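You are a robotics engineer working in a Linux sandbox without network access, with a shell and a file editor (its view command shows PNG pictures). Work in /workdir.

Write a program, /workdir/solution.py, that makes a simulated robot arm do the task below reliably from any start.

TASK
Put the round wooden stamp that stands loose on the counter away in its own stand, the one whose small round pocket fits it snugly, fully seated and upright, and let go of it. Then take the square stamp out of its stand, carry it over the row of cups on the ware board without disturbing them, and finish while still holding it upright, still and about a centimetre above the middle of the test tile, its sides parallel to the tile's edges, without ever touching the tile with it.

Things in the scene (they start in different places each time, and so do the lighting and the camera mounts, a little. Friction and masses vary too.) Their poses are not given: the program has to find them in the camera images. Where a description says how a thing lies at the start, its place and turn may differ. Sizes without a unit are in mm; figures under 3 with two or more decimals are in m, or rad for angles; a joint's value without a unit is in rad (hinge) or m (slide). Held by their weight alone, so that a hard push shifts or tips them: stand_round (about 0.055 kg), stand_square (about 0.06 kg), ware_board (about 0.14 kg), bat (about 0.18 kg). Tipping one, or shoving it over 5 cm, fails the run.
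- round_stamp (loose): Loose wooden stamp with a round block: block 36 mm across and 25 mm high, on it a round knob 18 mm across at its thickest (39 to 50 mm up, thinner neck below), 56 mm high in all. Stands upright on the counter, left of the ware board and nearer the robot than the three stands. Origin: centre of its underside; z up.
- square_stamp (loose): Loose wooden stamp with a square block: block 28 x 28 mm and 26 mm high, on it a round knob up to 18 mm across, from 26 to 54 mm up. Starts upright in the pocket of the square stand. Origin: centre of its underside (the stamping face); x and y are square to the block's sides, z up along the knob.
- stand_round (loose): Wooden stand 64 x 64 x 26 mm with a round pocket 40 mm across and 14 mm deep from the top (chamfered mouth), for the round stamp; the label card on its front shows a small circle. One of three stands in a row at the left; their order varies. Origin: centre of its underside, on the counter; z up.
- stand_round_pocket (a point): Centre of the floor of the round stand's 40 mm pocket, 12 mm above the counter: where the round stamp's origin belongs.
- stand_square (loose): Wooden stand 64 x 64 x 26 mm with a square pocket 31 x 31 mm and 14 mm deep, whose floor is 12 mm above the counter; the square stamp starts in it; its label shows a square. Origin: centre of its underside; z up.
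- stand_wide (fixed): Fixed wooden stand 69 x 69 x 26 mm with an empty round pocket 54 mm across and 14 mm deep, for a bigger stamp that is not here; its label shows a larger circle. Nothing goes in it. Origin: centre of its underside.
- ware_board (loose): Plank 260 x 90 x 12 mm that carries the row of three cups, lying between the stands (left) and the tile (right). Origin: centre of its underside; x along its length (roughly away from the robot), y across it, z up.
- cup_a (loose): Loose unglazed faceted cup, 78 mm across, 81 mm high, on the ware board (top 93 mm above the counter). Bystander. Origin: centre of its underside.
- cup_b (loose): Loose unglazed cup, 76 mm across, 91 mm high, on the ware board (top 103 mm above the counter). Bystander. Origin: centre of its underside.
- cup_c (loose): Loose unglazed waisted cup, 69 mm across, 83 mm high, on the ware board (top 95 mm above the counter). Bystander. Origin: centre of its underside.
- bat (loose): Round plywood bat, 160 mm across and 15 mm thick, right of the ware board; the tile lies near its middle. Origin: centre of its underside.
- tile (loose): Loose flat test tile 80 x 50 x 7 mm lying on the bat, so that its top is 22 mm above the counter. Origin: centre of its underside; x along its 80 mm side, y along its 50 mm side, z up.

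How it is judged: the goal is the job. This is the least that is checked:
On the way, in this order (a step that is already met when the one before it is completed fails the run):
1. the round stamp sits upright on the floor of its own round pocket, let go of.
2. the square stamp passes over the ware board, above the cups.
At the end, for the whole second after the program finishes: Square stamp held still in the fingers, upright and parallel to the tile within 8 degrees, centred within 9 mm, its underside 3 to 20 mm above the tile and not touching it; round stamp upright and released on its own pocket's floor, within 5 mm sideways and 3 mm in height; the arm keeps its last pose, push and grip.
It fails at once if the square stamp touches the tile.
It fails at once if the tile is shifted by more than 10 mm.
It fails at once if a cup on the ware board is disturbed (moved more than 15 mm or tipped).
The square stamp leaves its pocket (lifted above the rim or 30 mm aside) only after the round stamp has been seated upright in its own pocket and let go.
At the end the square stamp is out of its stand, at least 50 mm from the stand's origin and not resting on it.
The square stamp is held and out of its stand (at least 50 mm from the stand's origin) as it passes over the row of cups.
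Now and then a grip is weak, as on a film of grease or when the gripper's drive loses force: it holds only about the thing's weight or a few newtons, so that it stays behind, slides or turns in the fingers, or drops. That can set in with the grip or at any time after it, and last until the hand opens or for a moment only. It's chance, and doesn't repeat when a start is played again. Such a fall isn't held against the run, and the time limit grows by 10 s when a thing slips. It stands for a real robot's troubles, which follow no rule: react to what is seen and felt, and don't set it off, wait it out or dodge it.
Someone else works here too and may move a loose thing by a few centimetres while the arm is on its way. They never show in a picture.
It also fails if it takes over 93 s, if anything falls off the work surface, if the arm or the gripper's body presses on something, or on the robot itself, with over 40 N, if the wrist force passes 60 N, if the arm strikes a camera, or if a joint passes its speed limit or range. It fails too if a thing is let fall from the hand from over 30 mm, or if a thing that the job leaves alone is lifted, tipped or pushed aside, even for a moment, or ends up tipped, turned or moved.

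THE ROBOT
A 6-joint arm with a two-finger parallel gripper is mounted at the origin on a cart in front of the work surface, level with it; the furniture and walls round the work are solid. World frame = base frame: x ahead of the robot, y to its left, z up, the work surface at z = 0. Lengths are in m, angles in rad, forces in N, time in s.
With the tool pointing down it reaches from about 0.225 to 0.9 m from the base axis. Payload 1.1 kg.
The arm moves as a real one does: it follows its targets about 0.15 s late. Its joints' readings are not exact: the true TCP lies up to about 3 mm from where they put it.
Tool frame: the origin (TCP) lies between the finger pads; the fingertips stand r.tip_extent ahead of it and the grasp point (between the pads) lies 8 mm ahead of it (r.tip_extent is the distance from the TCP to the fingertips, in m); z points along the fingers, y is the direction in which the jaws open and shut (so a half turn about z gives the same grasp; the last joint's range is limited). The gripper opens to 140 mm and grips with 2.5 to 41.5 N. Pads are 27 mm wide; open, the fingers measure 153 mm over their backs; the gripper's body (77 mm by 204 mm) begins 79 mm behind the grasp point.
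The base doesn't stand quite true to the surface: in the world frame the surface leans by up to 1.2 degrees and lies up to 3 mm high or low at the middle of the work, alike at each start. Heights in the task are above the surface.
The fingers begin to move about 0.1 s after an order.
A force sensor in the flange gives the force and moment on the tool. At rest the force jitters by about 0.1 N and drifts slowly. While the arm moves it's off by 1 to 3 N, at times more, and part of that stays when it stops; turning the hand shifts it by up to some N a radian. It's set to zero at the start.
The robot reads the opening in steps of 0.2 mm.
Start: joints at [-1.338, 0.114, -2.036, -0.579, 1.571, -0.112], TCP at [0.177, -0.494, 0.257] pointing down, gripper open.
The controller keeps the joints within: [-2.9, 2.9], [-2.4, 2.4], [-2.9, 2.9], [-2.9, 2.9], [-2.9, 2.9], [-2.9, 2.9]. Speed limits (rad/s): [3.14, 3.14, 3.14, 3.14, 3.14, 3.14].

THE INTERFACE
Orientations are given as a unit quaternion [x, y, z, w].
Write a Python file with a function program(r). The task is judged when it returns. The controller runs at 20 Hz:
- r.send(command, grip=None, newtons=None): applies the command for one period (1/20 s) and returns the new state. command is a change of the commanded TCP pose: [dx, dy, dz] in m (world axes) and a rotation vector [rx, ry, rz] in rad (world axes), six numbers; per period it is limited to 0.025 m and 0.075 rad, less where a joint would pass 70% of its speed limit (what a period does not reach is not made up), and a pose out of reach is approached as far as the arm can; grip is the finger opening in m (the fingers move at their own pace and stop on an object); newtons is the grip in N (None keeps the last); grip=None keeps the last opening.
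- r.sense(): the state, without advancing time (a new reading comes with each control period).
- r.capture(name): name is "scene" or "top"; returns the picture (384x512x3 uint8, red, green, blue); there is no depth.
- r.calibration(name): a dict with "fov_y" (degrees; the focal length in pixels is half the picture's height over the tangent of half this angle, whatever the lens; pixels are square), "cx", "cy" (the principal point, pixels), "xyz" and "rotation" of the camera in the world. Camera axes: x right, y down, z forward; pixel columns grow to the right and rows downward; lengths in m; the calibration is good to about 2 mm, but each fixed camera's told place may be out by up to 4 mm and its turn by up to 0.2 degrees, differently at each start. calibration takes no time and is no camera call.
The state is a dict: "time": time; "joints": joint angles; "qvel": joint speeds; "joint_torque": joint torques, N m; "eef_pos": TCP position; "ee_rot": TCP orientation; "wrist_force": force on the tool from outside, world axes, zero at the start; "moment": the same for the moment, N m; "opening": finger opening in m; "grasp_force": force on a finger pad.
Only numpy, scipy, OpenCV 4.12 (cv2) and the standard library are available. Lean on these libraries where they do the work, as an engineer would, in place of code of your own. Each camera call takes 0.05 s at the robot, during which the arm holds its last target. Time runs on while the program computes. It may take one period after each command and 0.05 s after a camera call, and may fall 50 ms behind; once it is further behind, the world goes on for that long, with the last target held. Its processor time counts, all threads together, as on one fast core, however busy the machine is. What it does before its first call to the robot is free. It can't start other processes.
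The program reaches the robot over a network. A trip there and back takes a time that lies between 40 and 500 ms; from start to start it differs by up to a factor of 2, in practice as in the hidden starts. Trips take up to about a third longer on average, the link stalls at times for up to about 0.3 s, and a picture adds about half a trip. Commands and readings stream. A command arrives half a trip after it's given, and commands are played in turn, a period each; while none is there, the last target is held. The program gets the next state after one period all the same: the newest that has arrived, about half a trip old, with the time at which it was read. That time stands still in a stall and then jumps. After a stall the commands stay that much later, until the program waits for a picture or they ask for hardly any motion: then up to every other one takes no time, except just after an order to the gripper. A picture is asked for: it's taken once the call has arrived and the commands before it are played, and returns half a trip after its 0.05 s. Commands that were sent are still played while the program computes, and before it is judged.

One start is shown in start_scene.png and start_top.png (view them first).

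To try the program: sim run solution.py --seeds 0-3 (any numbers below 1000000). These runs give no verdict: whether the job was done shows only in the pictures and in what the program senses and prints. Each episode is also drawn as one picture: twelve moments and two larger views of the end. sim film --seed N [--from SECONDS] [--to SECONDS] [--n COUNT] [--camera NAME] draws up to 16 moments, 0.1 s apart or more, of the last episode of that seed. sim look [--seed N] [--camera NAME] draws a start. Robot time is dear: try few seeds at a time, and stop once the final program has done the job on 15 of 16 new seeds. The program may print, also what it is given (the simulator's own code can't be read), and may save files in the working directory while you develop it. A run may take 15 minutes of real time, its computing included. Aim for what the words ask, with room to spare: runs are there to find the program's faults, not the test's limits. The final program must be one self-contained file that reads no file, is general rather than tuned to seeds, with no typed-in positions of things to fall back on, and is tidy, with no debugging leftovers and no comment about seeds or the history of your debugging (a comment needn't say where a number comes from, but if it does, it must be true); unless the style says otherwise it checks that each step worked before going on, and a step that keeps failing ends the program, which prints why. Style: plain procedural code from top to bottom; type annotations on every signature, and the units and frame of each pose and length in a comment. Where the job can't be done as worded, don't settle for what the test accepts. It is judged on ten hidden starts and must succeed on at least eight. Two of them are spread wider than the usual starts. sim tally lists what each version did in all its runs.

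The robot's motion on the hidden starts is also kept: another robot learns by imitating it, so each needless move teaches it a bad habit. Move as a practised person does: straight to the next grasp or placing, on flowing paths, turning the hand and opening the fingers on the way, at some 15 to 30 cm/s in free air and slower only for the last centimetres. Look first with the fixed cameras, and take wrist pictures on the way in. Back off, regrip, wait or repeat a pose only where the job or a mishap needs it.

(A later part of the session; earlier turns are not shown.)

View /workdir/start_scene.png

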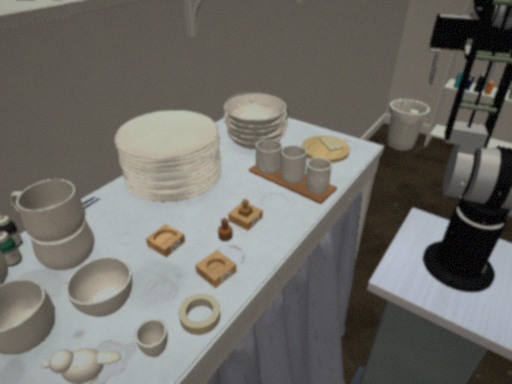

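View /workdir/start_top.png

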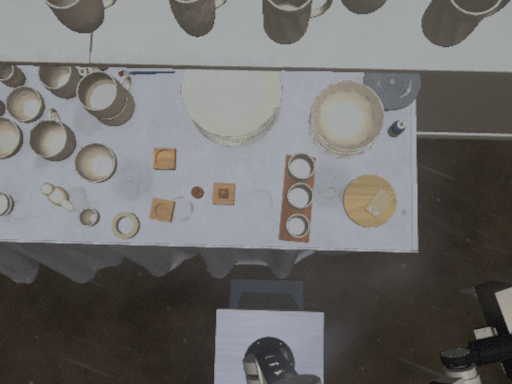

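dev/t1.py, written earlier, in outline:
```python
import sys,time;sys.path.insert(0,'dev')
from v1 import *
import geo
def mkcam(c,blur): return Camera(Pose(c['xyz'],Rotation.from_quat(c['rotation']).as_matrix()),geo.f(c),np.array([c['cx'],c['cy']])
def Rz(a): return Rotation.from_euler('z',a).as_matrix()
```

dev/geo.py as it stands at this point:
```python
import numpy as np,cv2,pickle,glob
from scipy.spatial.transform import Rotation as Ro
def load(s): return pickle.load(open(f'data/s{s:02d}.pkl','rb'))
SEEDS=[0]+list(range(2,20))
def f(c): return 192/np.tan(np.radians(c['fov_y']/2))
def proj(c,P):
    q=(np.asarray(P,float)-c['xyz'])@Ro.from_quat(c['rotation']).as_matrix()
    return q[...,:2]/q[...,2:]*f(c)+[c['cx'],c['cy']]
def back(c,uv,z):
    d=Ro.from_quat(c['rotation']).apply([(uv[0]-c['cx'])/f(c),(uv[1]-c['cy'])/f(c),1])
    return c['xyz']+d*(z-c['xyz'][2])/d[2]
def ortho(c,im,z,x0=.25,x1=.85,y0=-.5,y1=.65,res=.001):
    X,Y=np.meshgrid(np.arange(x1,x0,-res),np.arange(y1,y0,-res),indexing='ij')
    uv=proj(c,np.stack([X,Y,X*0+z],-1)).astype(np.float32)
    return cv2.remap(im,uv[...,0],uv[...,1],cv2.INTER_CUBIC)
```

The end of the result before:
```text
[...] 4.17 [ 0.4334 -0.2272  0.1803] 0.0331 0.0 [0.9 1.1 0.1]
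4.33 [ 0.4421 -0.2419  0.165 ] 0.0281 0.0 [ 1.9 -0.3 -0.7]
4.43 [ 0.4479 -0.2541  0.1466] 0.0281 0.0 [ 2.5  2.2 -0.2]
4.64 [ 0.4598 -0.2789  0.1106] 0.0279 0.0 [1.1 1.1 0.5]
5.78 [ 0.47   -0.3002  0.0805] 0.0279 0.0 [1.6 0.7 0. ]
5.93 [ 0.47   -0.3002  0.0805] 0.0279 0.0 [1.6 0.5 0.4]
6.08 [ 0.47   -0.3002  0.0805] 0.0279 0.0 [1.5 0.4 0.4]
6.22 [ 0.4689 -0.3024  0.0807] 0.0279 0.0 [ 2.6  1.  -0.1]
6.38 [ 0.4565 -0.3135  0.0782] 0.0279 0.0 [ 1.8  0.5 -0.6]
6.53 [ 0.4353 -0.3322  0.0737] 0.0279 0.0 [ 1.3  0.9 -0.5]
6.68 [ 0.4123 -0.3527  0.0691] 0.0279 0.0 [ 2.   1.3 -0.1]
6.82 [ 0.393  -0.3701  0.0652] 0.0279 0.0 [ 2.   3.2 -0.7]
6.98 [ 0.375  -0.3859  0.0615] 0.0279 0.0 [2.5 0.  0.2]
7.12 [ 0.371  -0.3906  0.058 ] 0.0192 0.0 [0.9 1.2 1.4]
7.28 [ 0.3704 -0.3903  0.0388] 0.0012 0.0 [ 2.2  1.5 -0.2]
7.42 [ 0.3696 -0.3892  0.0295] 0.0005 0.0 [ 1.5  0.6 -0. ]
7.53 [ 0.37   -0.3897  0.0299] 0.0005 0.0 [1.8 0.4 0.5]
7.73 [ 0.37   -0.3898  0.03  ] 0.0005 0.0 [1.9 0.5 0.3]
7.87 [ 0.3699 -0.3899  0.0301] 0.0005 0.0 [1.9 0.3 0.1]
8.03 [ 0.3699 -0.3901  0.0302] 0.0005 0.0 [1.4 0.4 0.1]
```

```bash
cd /workdir; cat > dev/t2.py <<'E'
import sys,time;sys.path.insert(0,'dev')
from t1 import *
import pickle
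from multiprocessing import Pool
log,shots,cal=pickle.load(open('data/explore.pkl','rb'))
cams={'top':mkcam(cal['top'],.5),'scene':mkcam(cal['scene'],.9)}
E={'top':shots[0][0],'scene':shots[0][1]}
FL=np.diag([1,-1,-1])
P0=dict(w=46,l=204,z0=97,z1=170,pw=42,pl=194,x=0,ft=8,bt=.5,bs=.9)
def hand(p,s):
    o=s['opening']*500
    R=Rotation.from_quat(s['ee_rot']).as_matrix();pos=s['eef_pos']+R[:,2]*.019
    S=[solid(BOX,'body',p['w'],p['l'],p['z0'],p['z1'],x=p['x']),solid(BOX,'plate',p['pw'],p['pl'],p['z1'],p['z1']+.2,x=p['x']),
       solid(BOX,'hidden',40,36,80,125,x=-42),solid(CYLINDER,'hidden',52,52,p['z1'],275)]
    for k in(-1,1): S+=[solid(BOX,'finger',27,p['ft']-2,0,p['z0'],y=k*(o+1+p['ft']/2)),solid(BOX,'pad',27,2,0,60,y=k*(o+1))]
    return [('hand',S,Pose(pos,R@FL)),('arm',[solid(BOX,'hidden',260,76,185,275,x=-130)],Pose(pos,Rz(np.arctan2(pos[1],pos[0]))))]
def one(a):
    p,i,n,sh,it=a
    s=shots[i][2];b=hand(p,s);cam=cams[n]._replace(blur=p['bt'] if n=='top' else p['bs'])
    b=[(x,y,Pose(q.pos+sh,q.rot)) for x,y,q in b]
    dd=[];steps=np.c_[cam.pose.rot[:,:2].T*.002,np.zeros((2,3))]
    q,c=fit(cam,shots[i][n=='scene'],E[n],b[:1],b[1:],steps,it,dd)
    return q.pos-b[0][2].pos+sh,c,dd[0]
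if __name__=='__main__':
  K=[(i,n) for n in cams for i in range(1,6)];sh={k:np.zeros(3) for k in K};p=dict(P0)
  with Pool(4) as pool:
    def ev(p,it): 
        R=pool.map(one,[(p,*k,sh[k],it) for k in K]);return sum(r[1] for r in R),R
    for rnd in range(5):
        best,R=ev(p,15)
        for k,r in zip(K,R): sh[k]=r[0]
        print(best,p,flush=True)
        for key in p:
            st=(.1 if key[0]=='b' else 1.5)/(1+(rnd>2))
            for sg in(1,-1):
                imp=False
                for _ in range(6):
                    q=dict(p);q[key]+=sg*st;c,_R=ev(q,2)
                    if c<best: best,p,imp=c,q,True
                    else: break
                if imp:break
    best,R=ev(p,15);print(best,p)
    for k,r in zip(K,R): print(k,(r[0]*1000).round(1),int(r[1]))
    sheet([r[2] for r in R],'m.png',5,250)
E
time OMP_NUM_THREADS=1 OPENBLAS_NUM_THREADS=1 python3 dev/t2.py
```

View /workdir/m.png

```text
4.471934e+06 {'w': 46, 'l': 204, 'z0': 97, 'z1': 170, 'pw': 42, 'pl': 194, 'x': 0, 'ft': 8, 'bt': 0.5, 'bs': 0.9}
3.7344392e+06 {'w': 47.5, 'l': 198.0, 'z0': 101.5, 'z1': 179.0, 'pw': 40.5, 'pl': 191.0, 'x': 0, 'ft': 6.5, 'bt': 0.4, 'bs': 1.4000000000000004}
3.40362e+06 {'w': 44.5, 'l': 198.0, 'z0': 98.5, 'z1': 179.0, 'pw': 39.0, 'pl': 191.0, 'x': 0, 'ft': 6.5, 'bt': 0.5, 'bs': 1.1}
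3.339663e+06 {'w': 43.0, 'l': 199.5, 'z0': 97.0, 'z1': 179.0, 'pw': 40.5, 'pl': 192.5, 'x': 0, 'ft': 6.5, 'bt': 0.6, 'bs': 1.2000000000000002}
3.291814e+06 {'w': 42.25, 'l': 200.25, 'z0': 97.0, 'z1': 179.0, 'pw': 39.75, 'pl': 191.75, 'x': 0, 'ft': 7.25, 'bt': 0.6, 'bs': 1.1}
3.2837212e+06 {'w': 42.25, 'l': 201.0, 'z0': 97.0, 'z1': 179.0, 'pw': 39.75, 'pl': 191.75, 'x': 0, 'ft': 7.25, 'bt': 0.6, 'bs': 1.1}
(1, 'top') [-5.5 -2.7 -0.7] 79914
(2, 'top') [-5.8 -1.3 -0.7] 87598
(3, 'top') [-4.8 -2.2 -0.6] 139118
(4, 'top') [-7.1 -5.3 -0.9] 69044
(5, 'top') [-8.4 -5.  -1. ] 58992
(1, 'scene') [-0.2 -7.8  9.2] 85999
(2, 'scene') [ 0.3 -6.3  7.8] 526793
(3, 'scene') [-0.4 -6.7  7.8] 192784
(4, 'scene') [ 1.2 -4.6  6.5] 1062418
(5, 'scene') [ 2.7 -4.5  7.6] 981056

real	1m31.939s
user	3m44.333s
sys	0m43.090s
```

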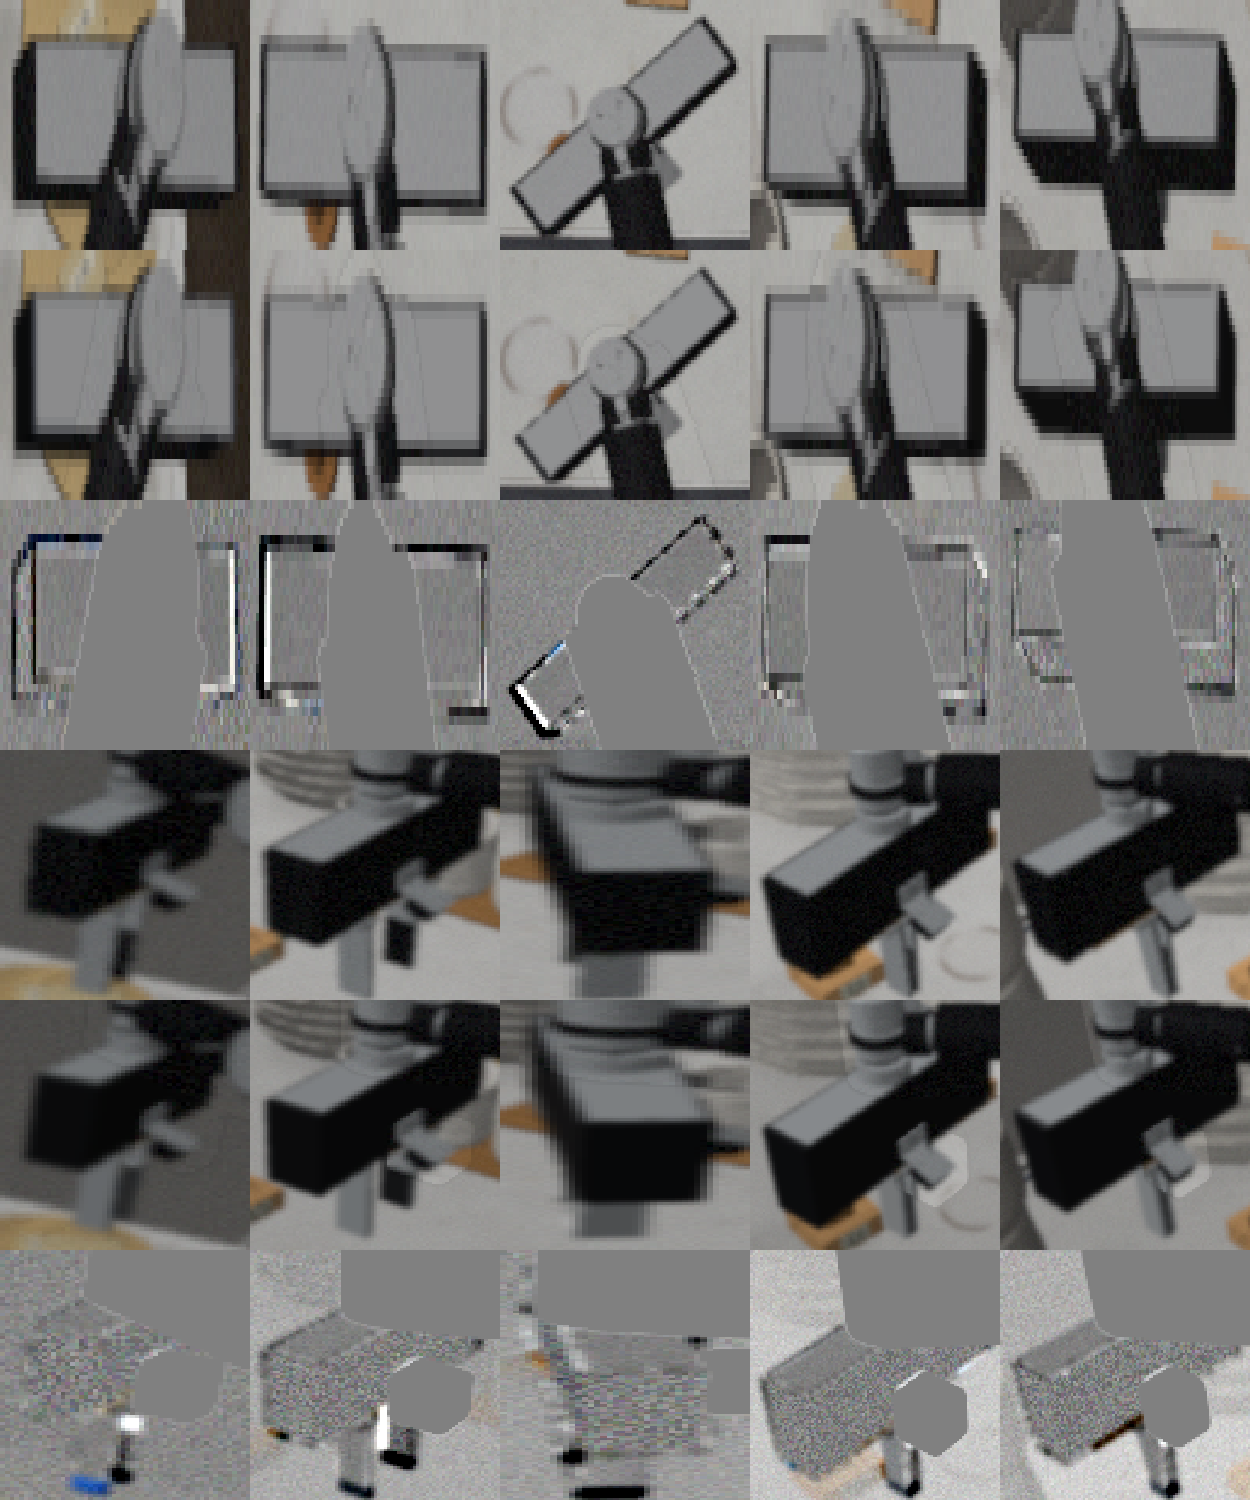

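```bash
cd /workdir; sed -i 's|/ 15 \*\* 2)|/ 30 ** 2)|' dev/v1.py; cat > dev/t3.py <<'E'
import sys,time;sys.path.insert(0,'dev')
from t1 import *
import pickle
log,shots,cal=pickle.load(open('data/explore.pkl','rb'))
cams={'top':mkcam(cal['top'],.5),'scene':mkcam(cal['scene'],.9)}
E={'top':shots[0][0],'scene':shots[0][1]}
FL=np.diag([1,-1,-1])
P0=dict(w=43,l=202,z0=105,z1=187,pw=40,pl=192,x=0,y=0,ft=7,fw=27,pad=40,bt=6,bs=11)
def hand(p,s,sh):
    o=s['opening']*500
    R=Rotation.from_quat(s['ee_rot']).as_matrix();pos=s['eef_pos']+R[:,2]*.019
    S=[solid(BOX,'body',p['w'],p['l'],p['z0'],p['z1'],x=p['x'],y=p['y']),solid(BOX,'plate',p['pw'],p['pl'],p['z1'],p['z1']+.2,x=p['x'],y=p['y'])]
    H=[solid(BOX,'hidden',40,36,85,135,x=-42),solid(CYLINDER,'hidden',52,52,187,285)]
    for k in(-1,1): S+=[solid(BOX,'finger',p['fw'],p['ft']-2,0,p['z0'],y=k*(o+1+p['ft']/2)),solid(BOX,'pad',p['fw'],2,0,p['pad'],y=k*(o+1))]
    return [('hand',S,Pose(pos+sh,R@FL)),('h',H,Pose(pos,R@FL)),('arm',[solid(BOX,'hidden',260,76,195,285,x=-130)],Pose(pos,Rz(np.arctan2(pos[1],pos[0]))))]
def joint(P0,K,make,nl,loc0=None,iters=10,damp=1e3):
    """K: list of (cam,image,empty,box,ctx); make(p,ctx,loc,cam)->bodies,cam"""
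    keys=list(P0);x=np.array([P0[k] for k in keys],float);L=np.zeros((len(K),nl)) if loc0 is None else loc0
    def res(x,k,l,dbg=None):
        cam,im,em,box,ctx=k;(u0,v0),(u1,v1)=box
        b,cam=make(dict(zip(keys,x)),ctx,l,cam)
        grid=np.stack(np.meshgrid(np.arange(u0,u1),np.arange(v0,v1)),-1)
        dirs=np.moveaxis(rays(cam,grid+SUBPIXELS[:,None,None]),-1,0).copy();paints={"empty":0,"hidden":1}
        I=im[v0:v1,u0:u1].astype(np.float32)
        a,e=compare(cam,I,em[v0:v1,u0:u1].astype(np.float32),draw(cam,box,dirs,b,paints),paints)
        if dbg is not None: e=e.reshape(I.shape);dbg.append((I,I-e,128+3*e))
        return a.ravel().astype(float)
    n=len(x)
    for it in range(iters):
        N=n+L.size;A=np.eye(N)*damp;g=np.zeros(N);c=0
        for i,k in enumerate(K):
            r=res(x,k,L[i]);c+=r@r/2
            J=np.stack([res(x+e,k,L[i])-res(x-e,k,L[i]) if it>1 else r*0 for e in np.eye(n)*.5]+[res(x,k,L[i]+e)-res(x,k,L[i]-e) for e in np.eye(nl)*.5],1)
            ix=np.r_[:n,n+i*nl:n+i*nl+nl];A[np.ix_(ix,ix)]+=J.T@J;g[ix]+=J.T@r
        d=-np.linalg.solve(A,g)*1.2;x+=d[:n];L+=d[n:].reshape(L.shape)
        print(int(c),dict(zip(keys,x.round(1).tolist())),flush=True)
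    dbg=[]
    for k,l in zip(K,L): res(x,k,l,dbg)
    return dict(zip(keys,x)),L,dbg
if __name__=='__main__':
  if sys.argv[1]=='hand':
    K=[(cams[n],shots[i][n=='scene'],E[n],bounds(cams[n],*hand(P0,shots[i][2],0)[0][1:],7),(n,shots[i][2])) for n in cams for i in range(1,6)]
    def make(p,ctx,l,cam): return hand(p,ctx[1],cam.pose.rot[:,:2]@l*.002),cam._replace(blur=p['bt' if ctx[0]=='top' else 'bs']/10)
    p,L,dbg=joint(P0,K,make,2,np.array([[1.5,3.]]*5+[[2.,-1]]*5),14)
    print((L*2).round(1));sheet(dbg,'m.png',5,250)
  else:
    K=[];L=[]
    for s in geo.SEEDS[:12]:
      d=geo.load(s);cams={'top':mkcam(d['cal']['top'],.5),'scene':mkcam(d['cal']['scene'],.9)}
      E={}
      for n in cams:
        im=d[n][0].astype(np.float32); m=(im[...,2]<.7*im[...,0]).astype(np.uint8)
        E[n]=cv2.inpaint(d[n][0],cv2.dilate(m,np.ones((7,7))),2,cv2.INPAINT_TELEA)
      o=geo.ortho(d['cal']['top'],d['top'][0],.022,.35,.66,.0,.46,.002).astype(np.float32)
      m=(o[...,2]<.62*o[...,0]).astype(np.uint8)
      for c in cv2.findContours(m,0,1)[0]:
        (u,v),(w,h),a=cv2.minAreaRect(c); p=np.array([.66-v*.002,.46-u*.002,0]);yaw=-np.radians((a+45)%90-45)
        if sys.argv[1]=='round' and 14<w<24 and 14<h<24: name='round_stamp'
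        elif sys.argv[1]=='square' and 28<w<40 and 28<h<40 and o[int(v)-4:int(v)+5,int(u)-4:int(u)+5,0].std()>6: name='stand_square'
        else: continue
        n='scene'
        mv=[(name,SHAPES[name],Pose(p,Rz(yaw)))]
        if name=='stand_square': mv.append(('square_stamp',SHAPES['square_stamp'],Pose(p+[0,0,.012],Rz(yaw))))
        q,_=fit(cams[n],d[n][0],E[n],mv,[],np.diag([.002,.002,0,0,0,.05])[[0,1,5][:1+len(mv)]],20)
        mv=[(a,b,Pose(q.pos+c.pos-p,q.rot)) for a,b,c in mv]
        K.append((cams[n],np.mean(d[n],0),E[n],bounds(cams[n],sum([[z._replace(centre=z.centre+[0,0,c.pos[2]]) for z in b] for a,b,c in mv],[]),q,3),q))
    if sys.argv[1]=='round':
      P=dict(d=36,rd=36,rub=3,top=25,neck=14,kn=18,k0=32,k1=56,bs=11)
      def make(p,q,l,cam): return [('s',[solid(CYLINDER,"rubber",p['rd'],p['rd'],0,p['rub']),solid(CYLINDER,"stamp",p['d'],p['d'],p['rub'],p['top']),solid(CYLINDER,"stamp",p['neck'],p['neck'],25,40),solid(BALL,"stamp",p['kn'],p['kn'],p['k0'],p['k1'])],Pose(q.pos+np.r_[l*.002,0],q.rot))],cam._replace(blur=p['bs']/10)
    else:
      P=dict(S=64,H=26,pk=31,lw=30,l0=3,l1=23,d=28,top=26,neck=11,kn=18,k0=36,k1=54,bs=11)
      def make(p,q,l,cam):
        pos=q.pos+np.r_[l*.002,0]
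        return [('t',[solid(BOX,"stand",p['S'],p['S'],0,p['H']),solid(BOX,"pocket",p['pk'],p['pk'],12,30),solid(BOX,"label",1,p['lw'],p['l0'],p['l1'],x=-p['S']/2)],Pose(pos,q.rot)),
         ('s',[solid(BOX,"stamp",p['d'],p['d'],0,p['top']),solid(CYLINDER,"stamp",p['neck'],p['neck'],25,40),solid(BALL,"stamp",p['kn'],p['kn'],p['k0'],p['k1'])],Pose(pos+[0,0,.012],q.rot))],cam._replace(blur=p['bs']/10)
    p,L,dbg=joint(P,K,make,2,None,9);sheet(dbg,sys.argv[1]+'.png',12,130)
E
export OMP_NUM_THREADS=1 OPENBLAS_NUM_THREADS=1; for k in hand round square; do python3 dev/t3.py $k > $k.log 2>&1 & done; wait; tail -n 14 hand.log; tail -n 3 round.log square.log; python3 -c "
import cv2,numpy as np;cv2.imwrite('s.png',np.vstack([cv2.imread('round.png'),cv2.imread('square.png')]))"
```

View /workdir/m.png

View /workdir/s.png

```text
7465729 {'w': 42.7, 'l': 202.5, 'z0': 107.5, 'z1': 188.5, 'pw': 40.0, 'pl': 193.8, 'x': 1.0, 'y': -0.5, 'ft': 7.5, 'fw': 24.3, 'pad': 46.6, 'bt': 6.3, 'bs': 10.9}
7456154 {'w': 42.7, 'l': 202.5, 'z0': 107.6, 'z1': 188.6, 'pw': 40.0, 'pl': 193.8, 'x': 1.1, 'y': -0.5, 'ft': 7.5, 'fw': 24.2, 'pad': 47.7, 'bt': 6.3, 'bs': 10.8}
7446964 {'w': 42.7, 'l': 202.5, 'z0': 107.7, 'z1': 188.8, 'pw': 40.0, 'pl': 193.8, 'x': 1.2, 'y': -0.5, 'ft': 7.5, 'fw': 24.2, 'pad': 47.9, 'bt': 6.3, 'bs': 10.8}
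7441695 {'w': 42.7, 'l': 202.4, 'z0': 107.9, 'z1': 188.9, 'pw': 40.1, 'pl': 193.7, 'x': 1.2, 'y': -0.5, 'ft': 7.4, 'fw': 24.1, 'pad': 48.4, 'bt': 6.3, 'bs': 10.8}
[[ 0.1  7.5]
 [ 0.4  7.2]
 [ 2.1  7.7]
 [ 6.1  9.1]
 [ 5.4 11.9]
 [ 4.7 -1.1]
 [ 4.8 -0.4]
 [ 5.2 -1.1]
 [ 4.3 -0.3]
 [ 3.7 -0.7]]
==> round.log <==
456432 {'d': 34.4, 'rd': 34.9, 'rub': 1.8, 'top': 23.2, 'neck': 13.7, 'kn': 17.3, 'k0': 31.7, 'k1': 56.8, 'bs': 10.9}
454985 {'d': 34.4, 'rd': 35.0, 'rub': 1.8, 'top': 23.0, 'neck': 13.9, 'kn': 17.2, 'k0': 31.6, 'k1': 56.7, 'bs': 10.9}
454245 {'d': 34.4, 'rd': 35.0, 'rub': 1.9, 'top': 23.0, 'neck': 13.9, 'kn': 17.3, 'k0': 31.6, 'k1': 56.8, 'bs': 10.9}

==> square.log <==
2051815 {'S': 63.5, 'H': 24.2, 'pk': 32.5, 'lw': 31.4, 'l0': -0.4, 'l1': 21.2, 'd': 26.5, 'top': 23.8, 'neck': 10.3, 'kn': 16.8, 'k0': 34.3, 'k1': 52.1, 'bs': 11.2}
2058152 {'S': 63.6, 'H': 24.3, 'pk': 32.5, 'lw': 32.3, 'l0': 2.7, 'l1': 21.0, 'd': 26.4, 'top': 23.9, 'neck': 10.1, 'kn': 16.4, 'k0': 33.7, 'k1': 52.5, 'bs': 11.4}
2048297 {'S': 63.5, 'H': 24.3, 'pk': 32.6, 'lw': 32.2, 'l0': -0.4, 'l1': 21.1, 'd': 26.4, 'top': 23.8, 'neck': 9.9, 'kn': 16.5, 'k0': 33.2, 'k1': 52.7, 'bs': 11.1}
```

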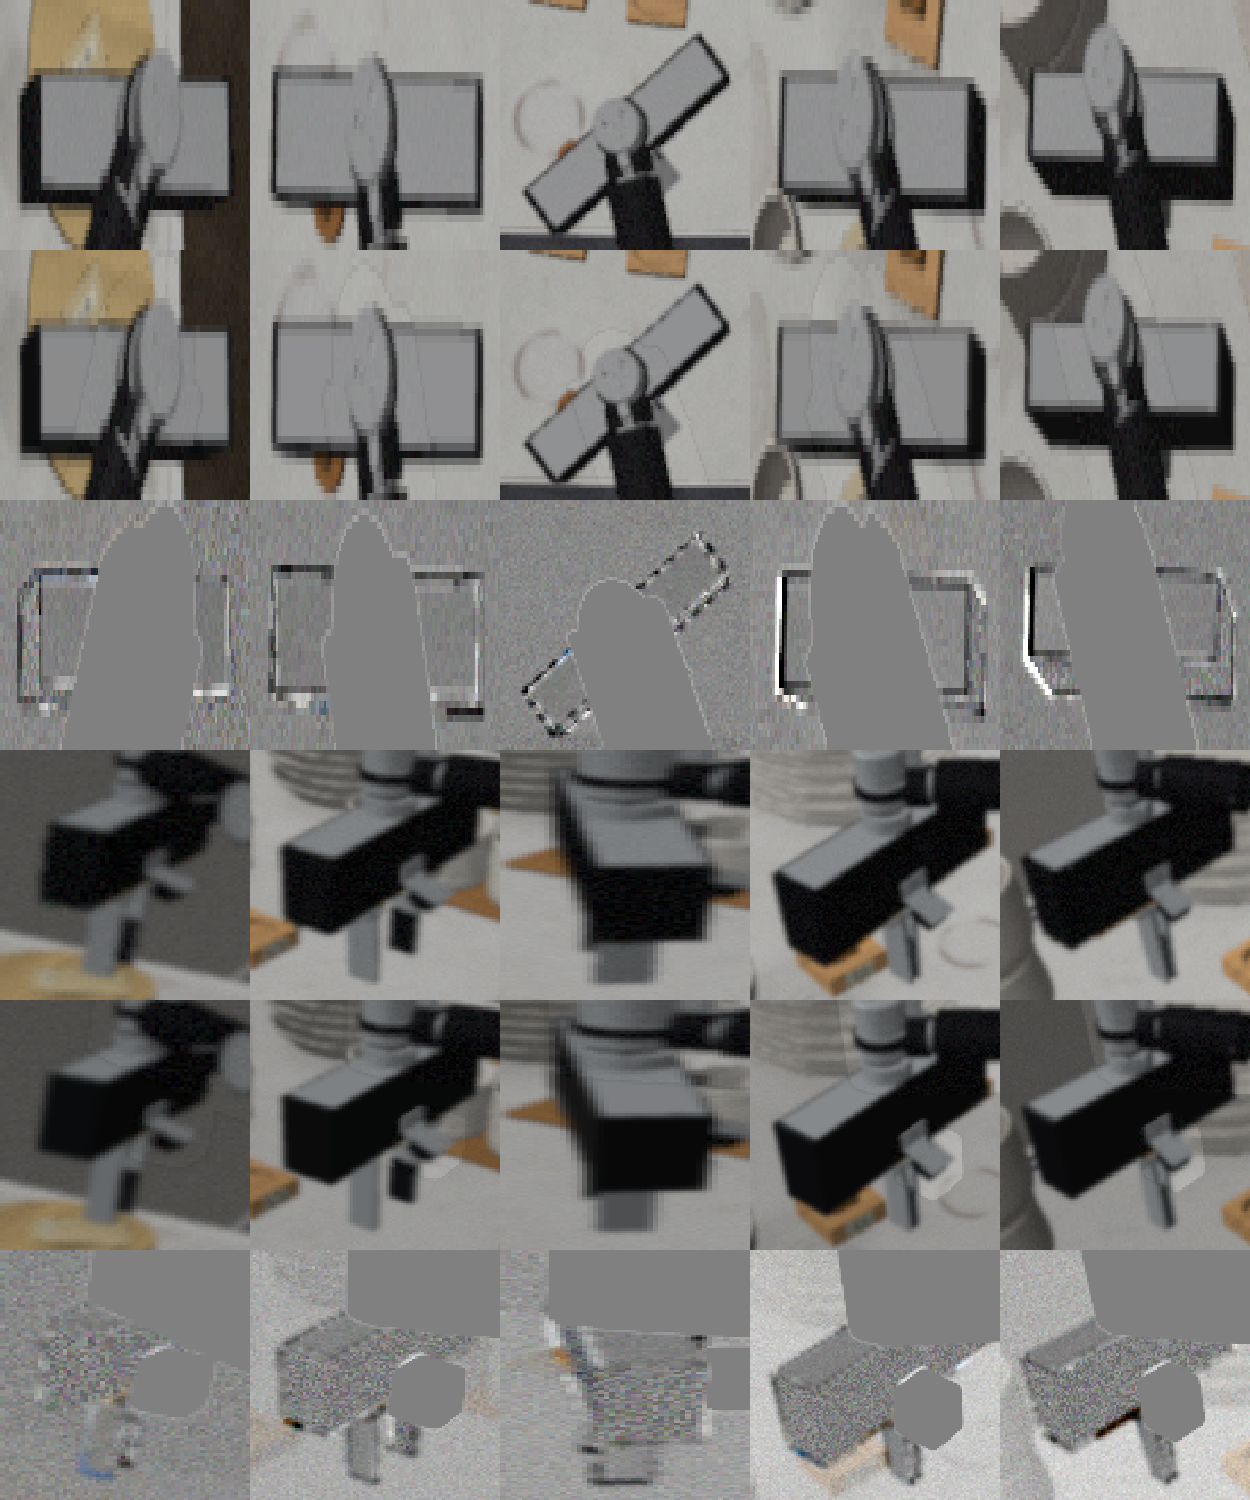

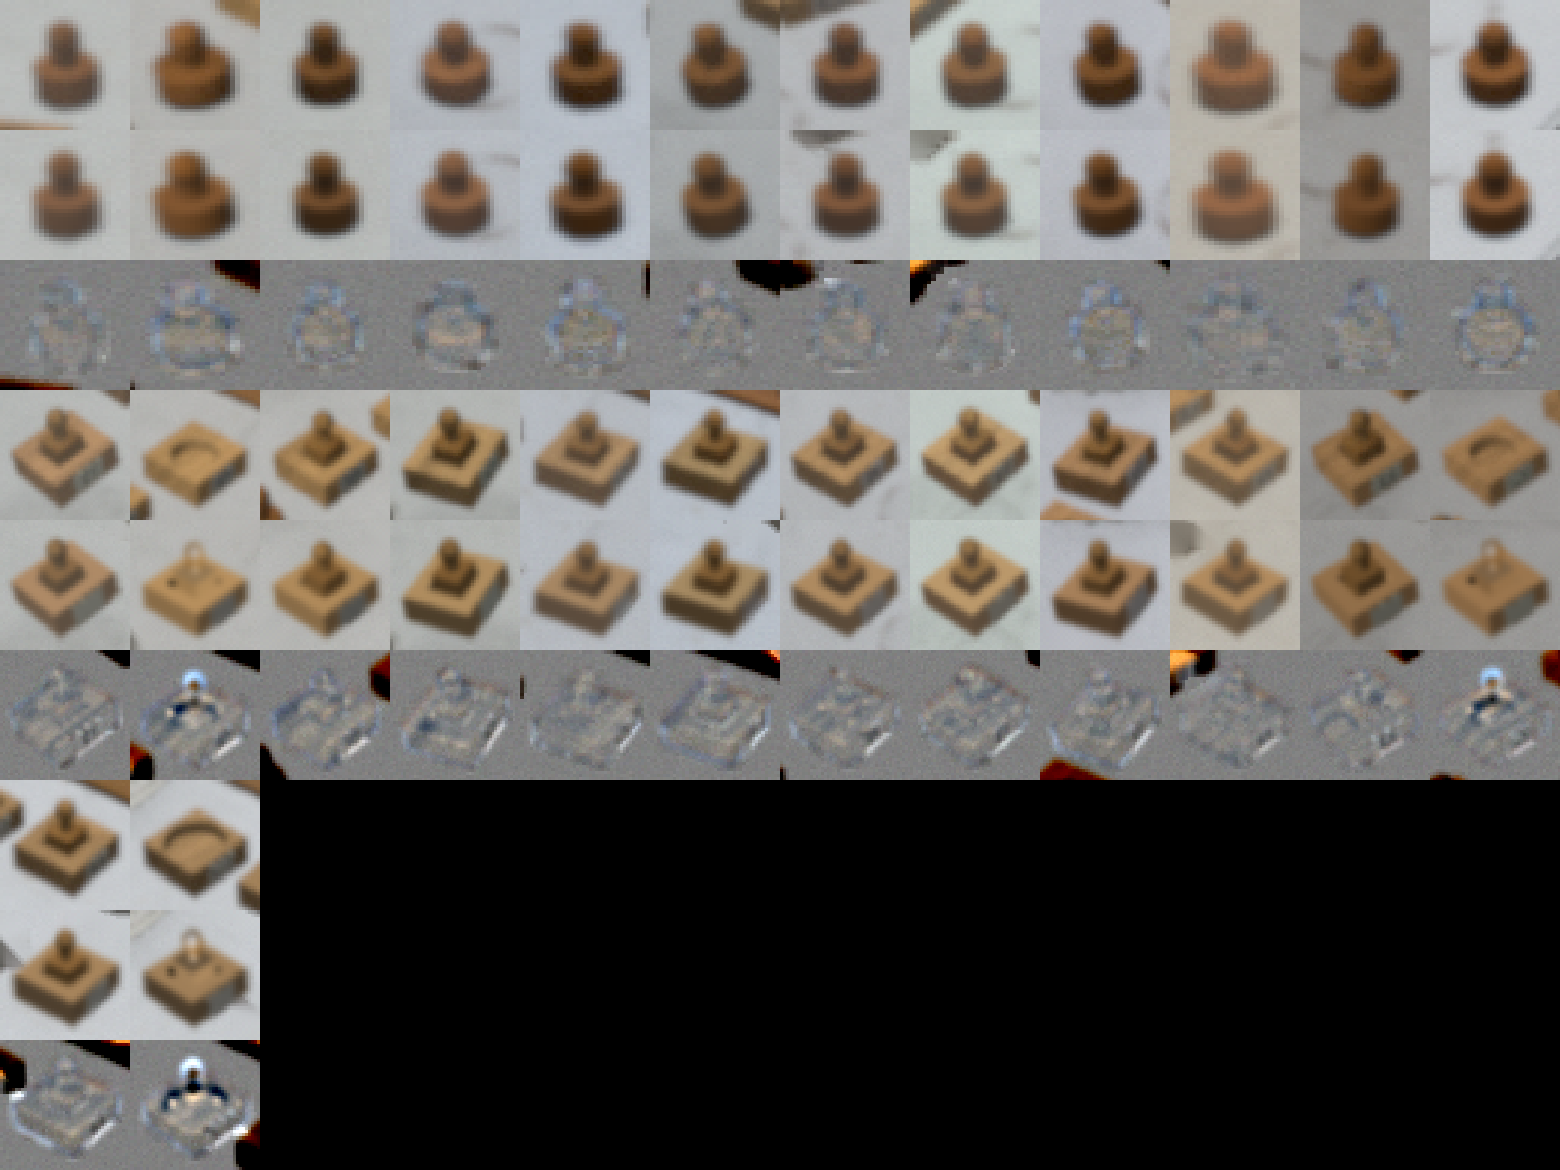

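```bash
cd /workdir; python3 - <<'E'
s=open('dev/t3.py').read()
s=s.replace("I=im[v0:v1,u0:u1].astype(np.float32)","G=lambda a:(170*(a/170)**2.2).astype(np.float32);I=G(im[v0:v1,u0:u1])").replace("em[v0:v1,u0:u1].astype(np.float32)","G(em[v0:v1,u0:u1])")
s=s.replace("np.array([[1.5,3.]]*5+[[2.,-1]]*5)","np.array([[0,3.7],[0.2,3.6],[1,3.7],[1.3,4],[1.3,5.]]+[[2.3,-.3]]*5)").replace("z0=105,z1=187","z0=108,z1=189").replace("pad=40","pad=48").replace(".std()>6",".std()>6 and o[int(v)-4:int(v)+5,int(u)-4:int(u)+5,0].mean()<.87*o[int(v)-12:int(v)+13,int(u)-12:int(u)+13,0].mean()")
open('dev/t3.py','w').write(s)
E
export OMP_NUM_THREADS=1 OPENBLAS_NUM_THREADS=1; for k in hand round square; do python3 dev/t3.py $k > $k.log 2>&1 & done; wait; tail -n 13 hand.log; tail -n 3 round.log square.log
```

View /workdir/m.png

```text
12707500 {'w': 43.8, 'l': 204.0, 'z0': 108.3, 'z1': 190.4, 'pw': 38.8, 'pl': 191.9, 'x': 0.5, 'y': -0.1, 'ft': 7.3, 'fw': 25.0, 'pad': 49.7, 'bt': 6.1, 'bs': 8.9}
12701634 {'w': 43.8, 'l': 204.1, 'z0': 108.3, 'z1': 190.5, 'pw': 38.8, 'pl': 192.0, 'x': 0.6, 'y': -0.2, 'ft': 7.3, 'fw': 24.9, 'pad': 50.2, 'bt': 6.1, 'bs': 8.9}
12694518 {'w': 43.8, 'l': 204.1, 'z0': 108.4, 'z1': 190.5, 'pw': 38.8, 'pl': 192.0, 'x': 0.7, 'y': -0.2, 'ft': 7.3, 'fw': 24.8, 'pad': 50.6, 'bt': 6.1, 'bs': 8.8}
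[[-0.1  7. ]
 [ 0.9  6.5]
 [ 2.1  7.1]
 [ 6.6  8.8]
 [ 5.9 11.7]
 [ 3.7  0.5]
 [ 4.5  0.5]
 [ 4.6 -0. ]
 [ 4.4  0.4]
 [ 4.   0.1]]
==> round.log <==
718502 {'d': 36.0, 'rd': 36.3, 'rub': 2.2, 'top': 23.8, 'neck': 13.5, 'kn': 19.1, 'k0': 30.6, 'k1': 57.8, 'bs': 10.1}
721115 {'d': 36.0, 'rd': 36.3, 'rub': 1.6, 'top': 23.6, 'neck': 13.5, 'kn': 19.1, 'k0': 30.5, 'k1': 57.6, 'bs': 10.1}
720017 {'d': 36.1, 'rd': 36.4, 'rub': 1.5, 'top': 23.6, 'neck': 13.5, 'kn': 19.1, 'k0': 30.7, 'k1': 57.6, 'bs': 10.1}

==> square.log <==
1431399 {'S': 64.2, 'H': 25.8, 'pk': 35.3, 'lw': 32.4, 'l0': 0.8, 'l1': 22.6, 'd': 26.6, 'top': 25.7, 'neck': 13.1, 'kn': 18.4, 'k0': 36.7, 'k1': 53.5, 'bs': 10.6}
1414823 {'S': 64.2, 'H': 25.8, 'pk': 35.3, 'lw': 32.7, 'l0': 2.8, 'l1': 22.5, 'd': 26.7, 'top': 25.8, 'neck': 13.4, 'kn': 18.4, 'k0': 36.7, 'k1': 53.6, 'bs': 10.7}
1428263 {'S': 64.2, 'H': 25.8, 'pk': 35.4, 'lw': 32.4, 'l0': -0.0, 'l1': 22.7, 'd': 26.6, 'top': 25.8, 'neck': 13.5, 'kn': 18.4, 'k0': 36.4, 'k1': 53.7, 'bs': 10.6}
```

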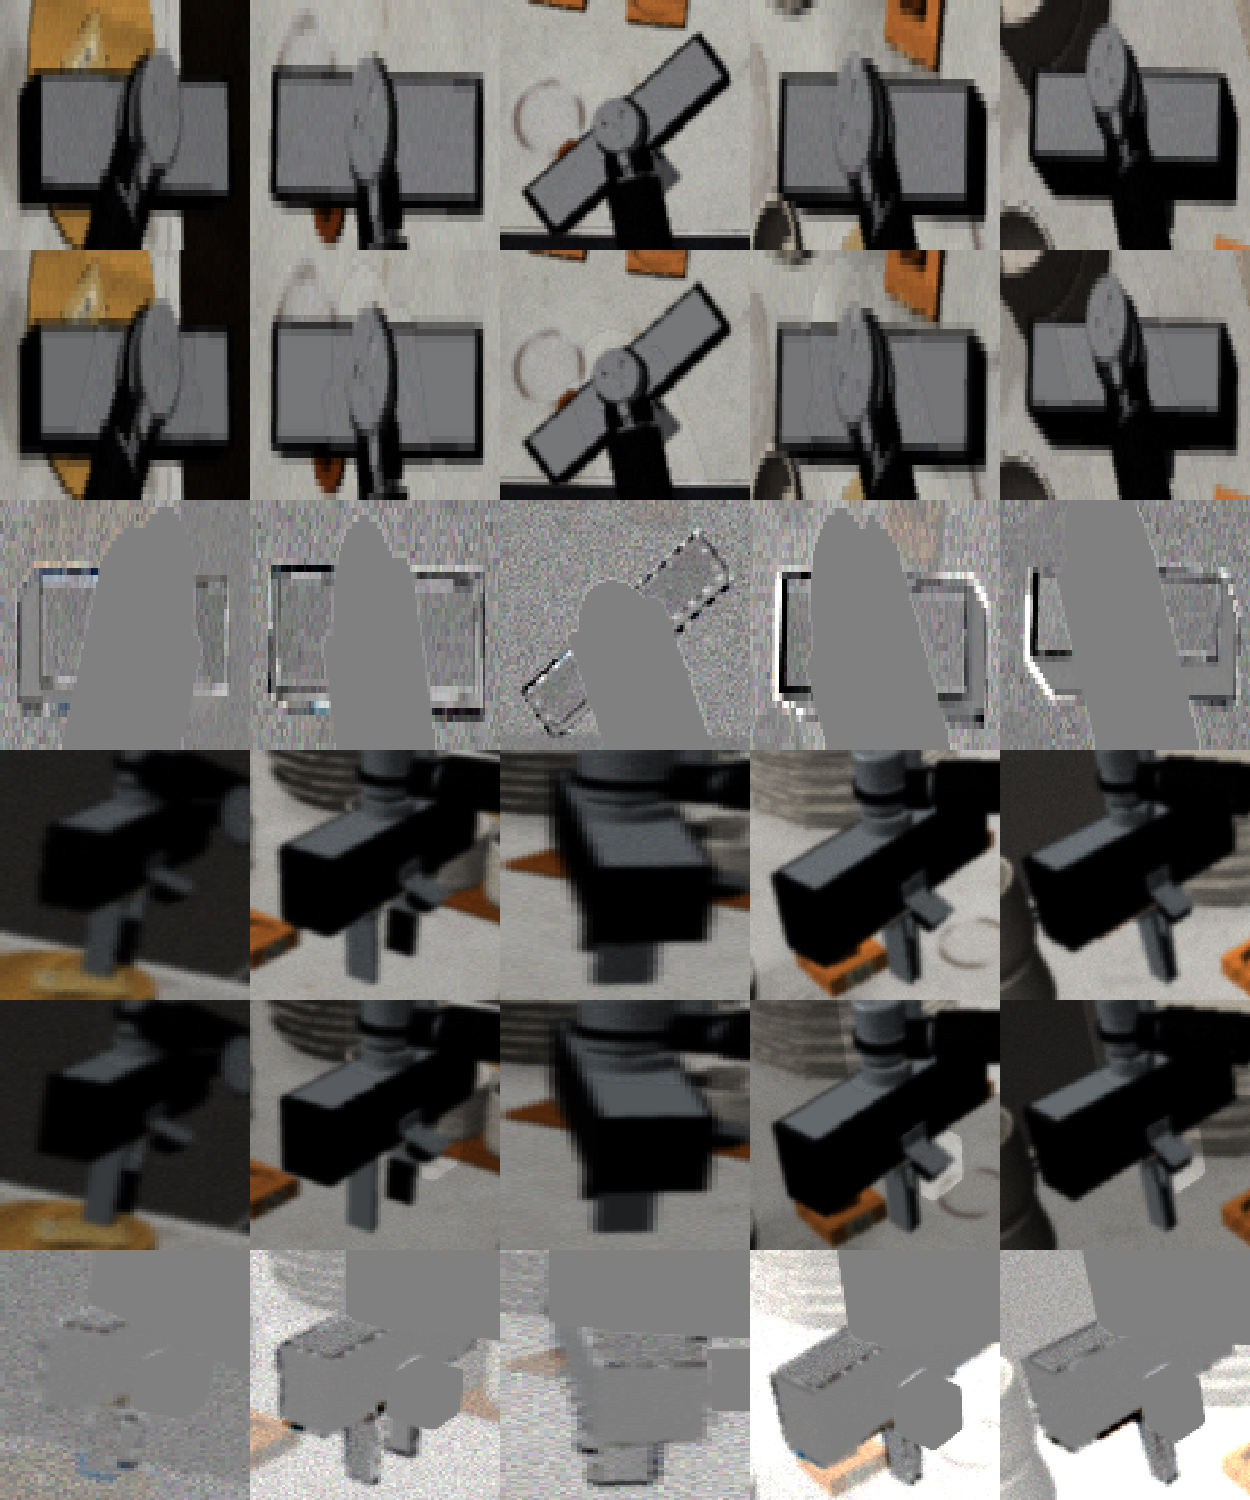

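```bash
cd /workdir; python3 - <<'E'
import sys;sys.path.insert(0,'dev')
from geo import *
rows=[]
for z in (.11,.13,.15):
    A=[np.median([ortho(load(s)['cal'][n],load(s)[n][0],z,.58,.98,-.4,.62,.0012) for s in SEEDS],0).astype(np.uint8) for n in('top','scene')]
    for a in A:
        for x in np.arange(.6,.98,.05):
            for y in np.arange(-.4,.62,.05): cv2.circle(a,(int(round((.62-y)/.0012)),int(round((.98-x)/.0012))),1,(255,0,0),-1)
    rows.append(np.hstack(A))
cv2.imwrite('m.png',np.vstack(rows)[...,::-1])
E
```

View /workdir/m.png

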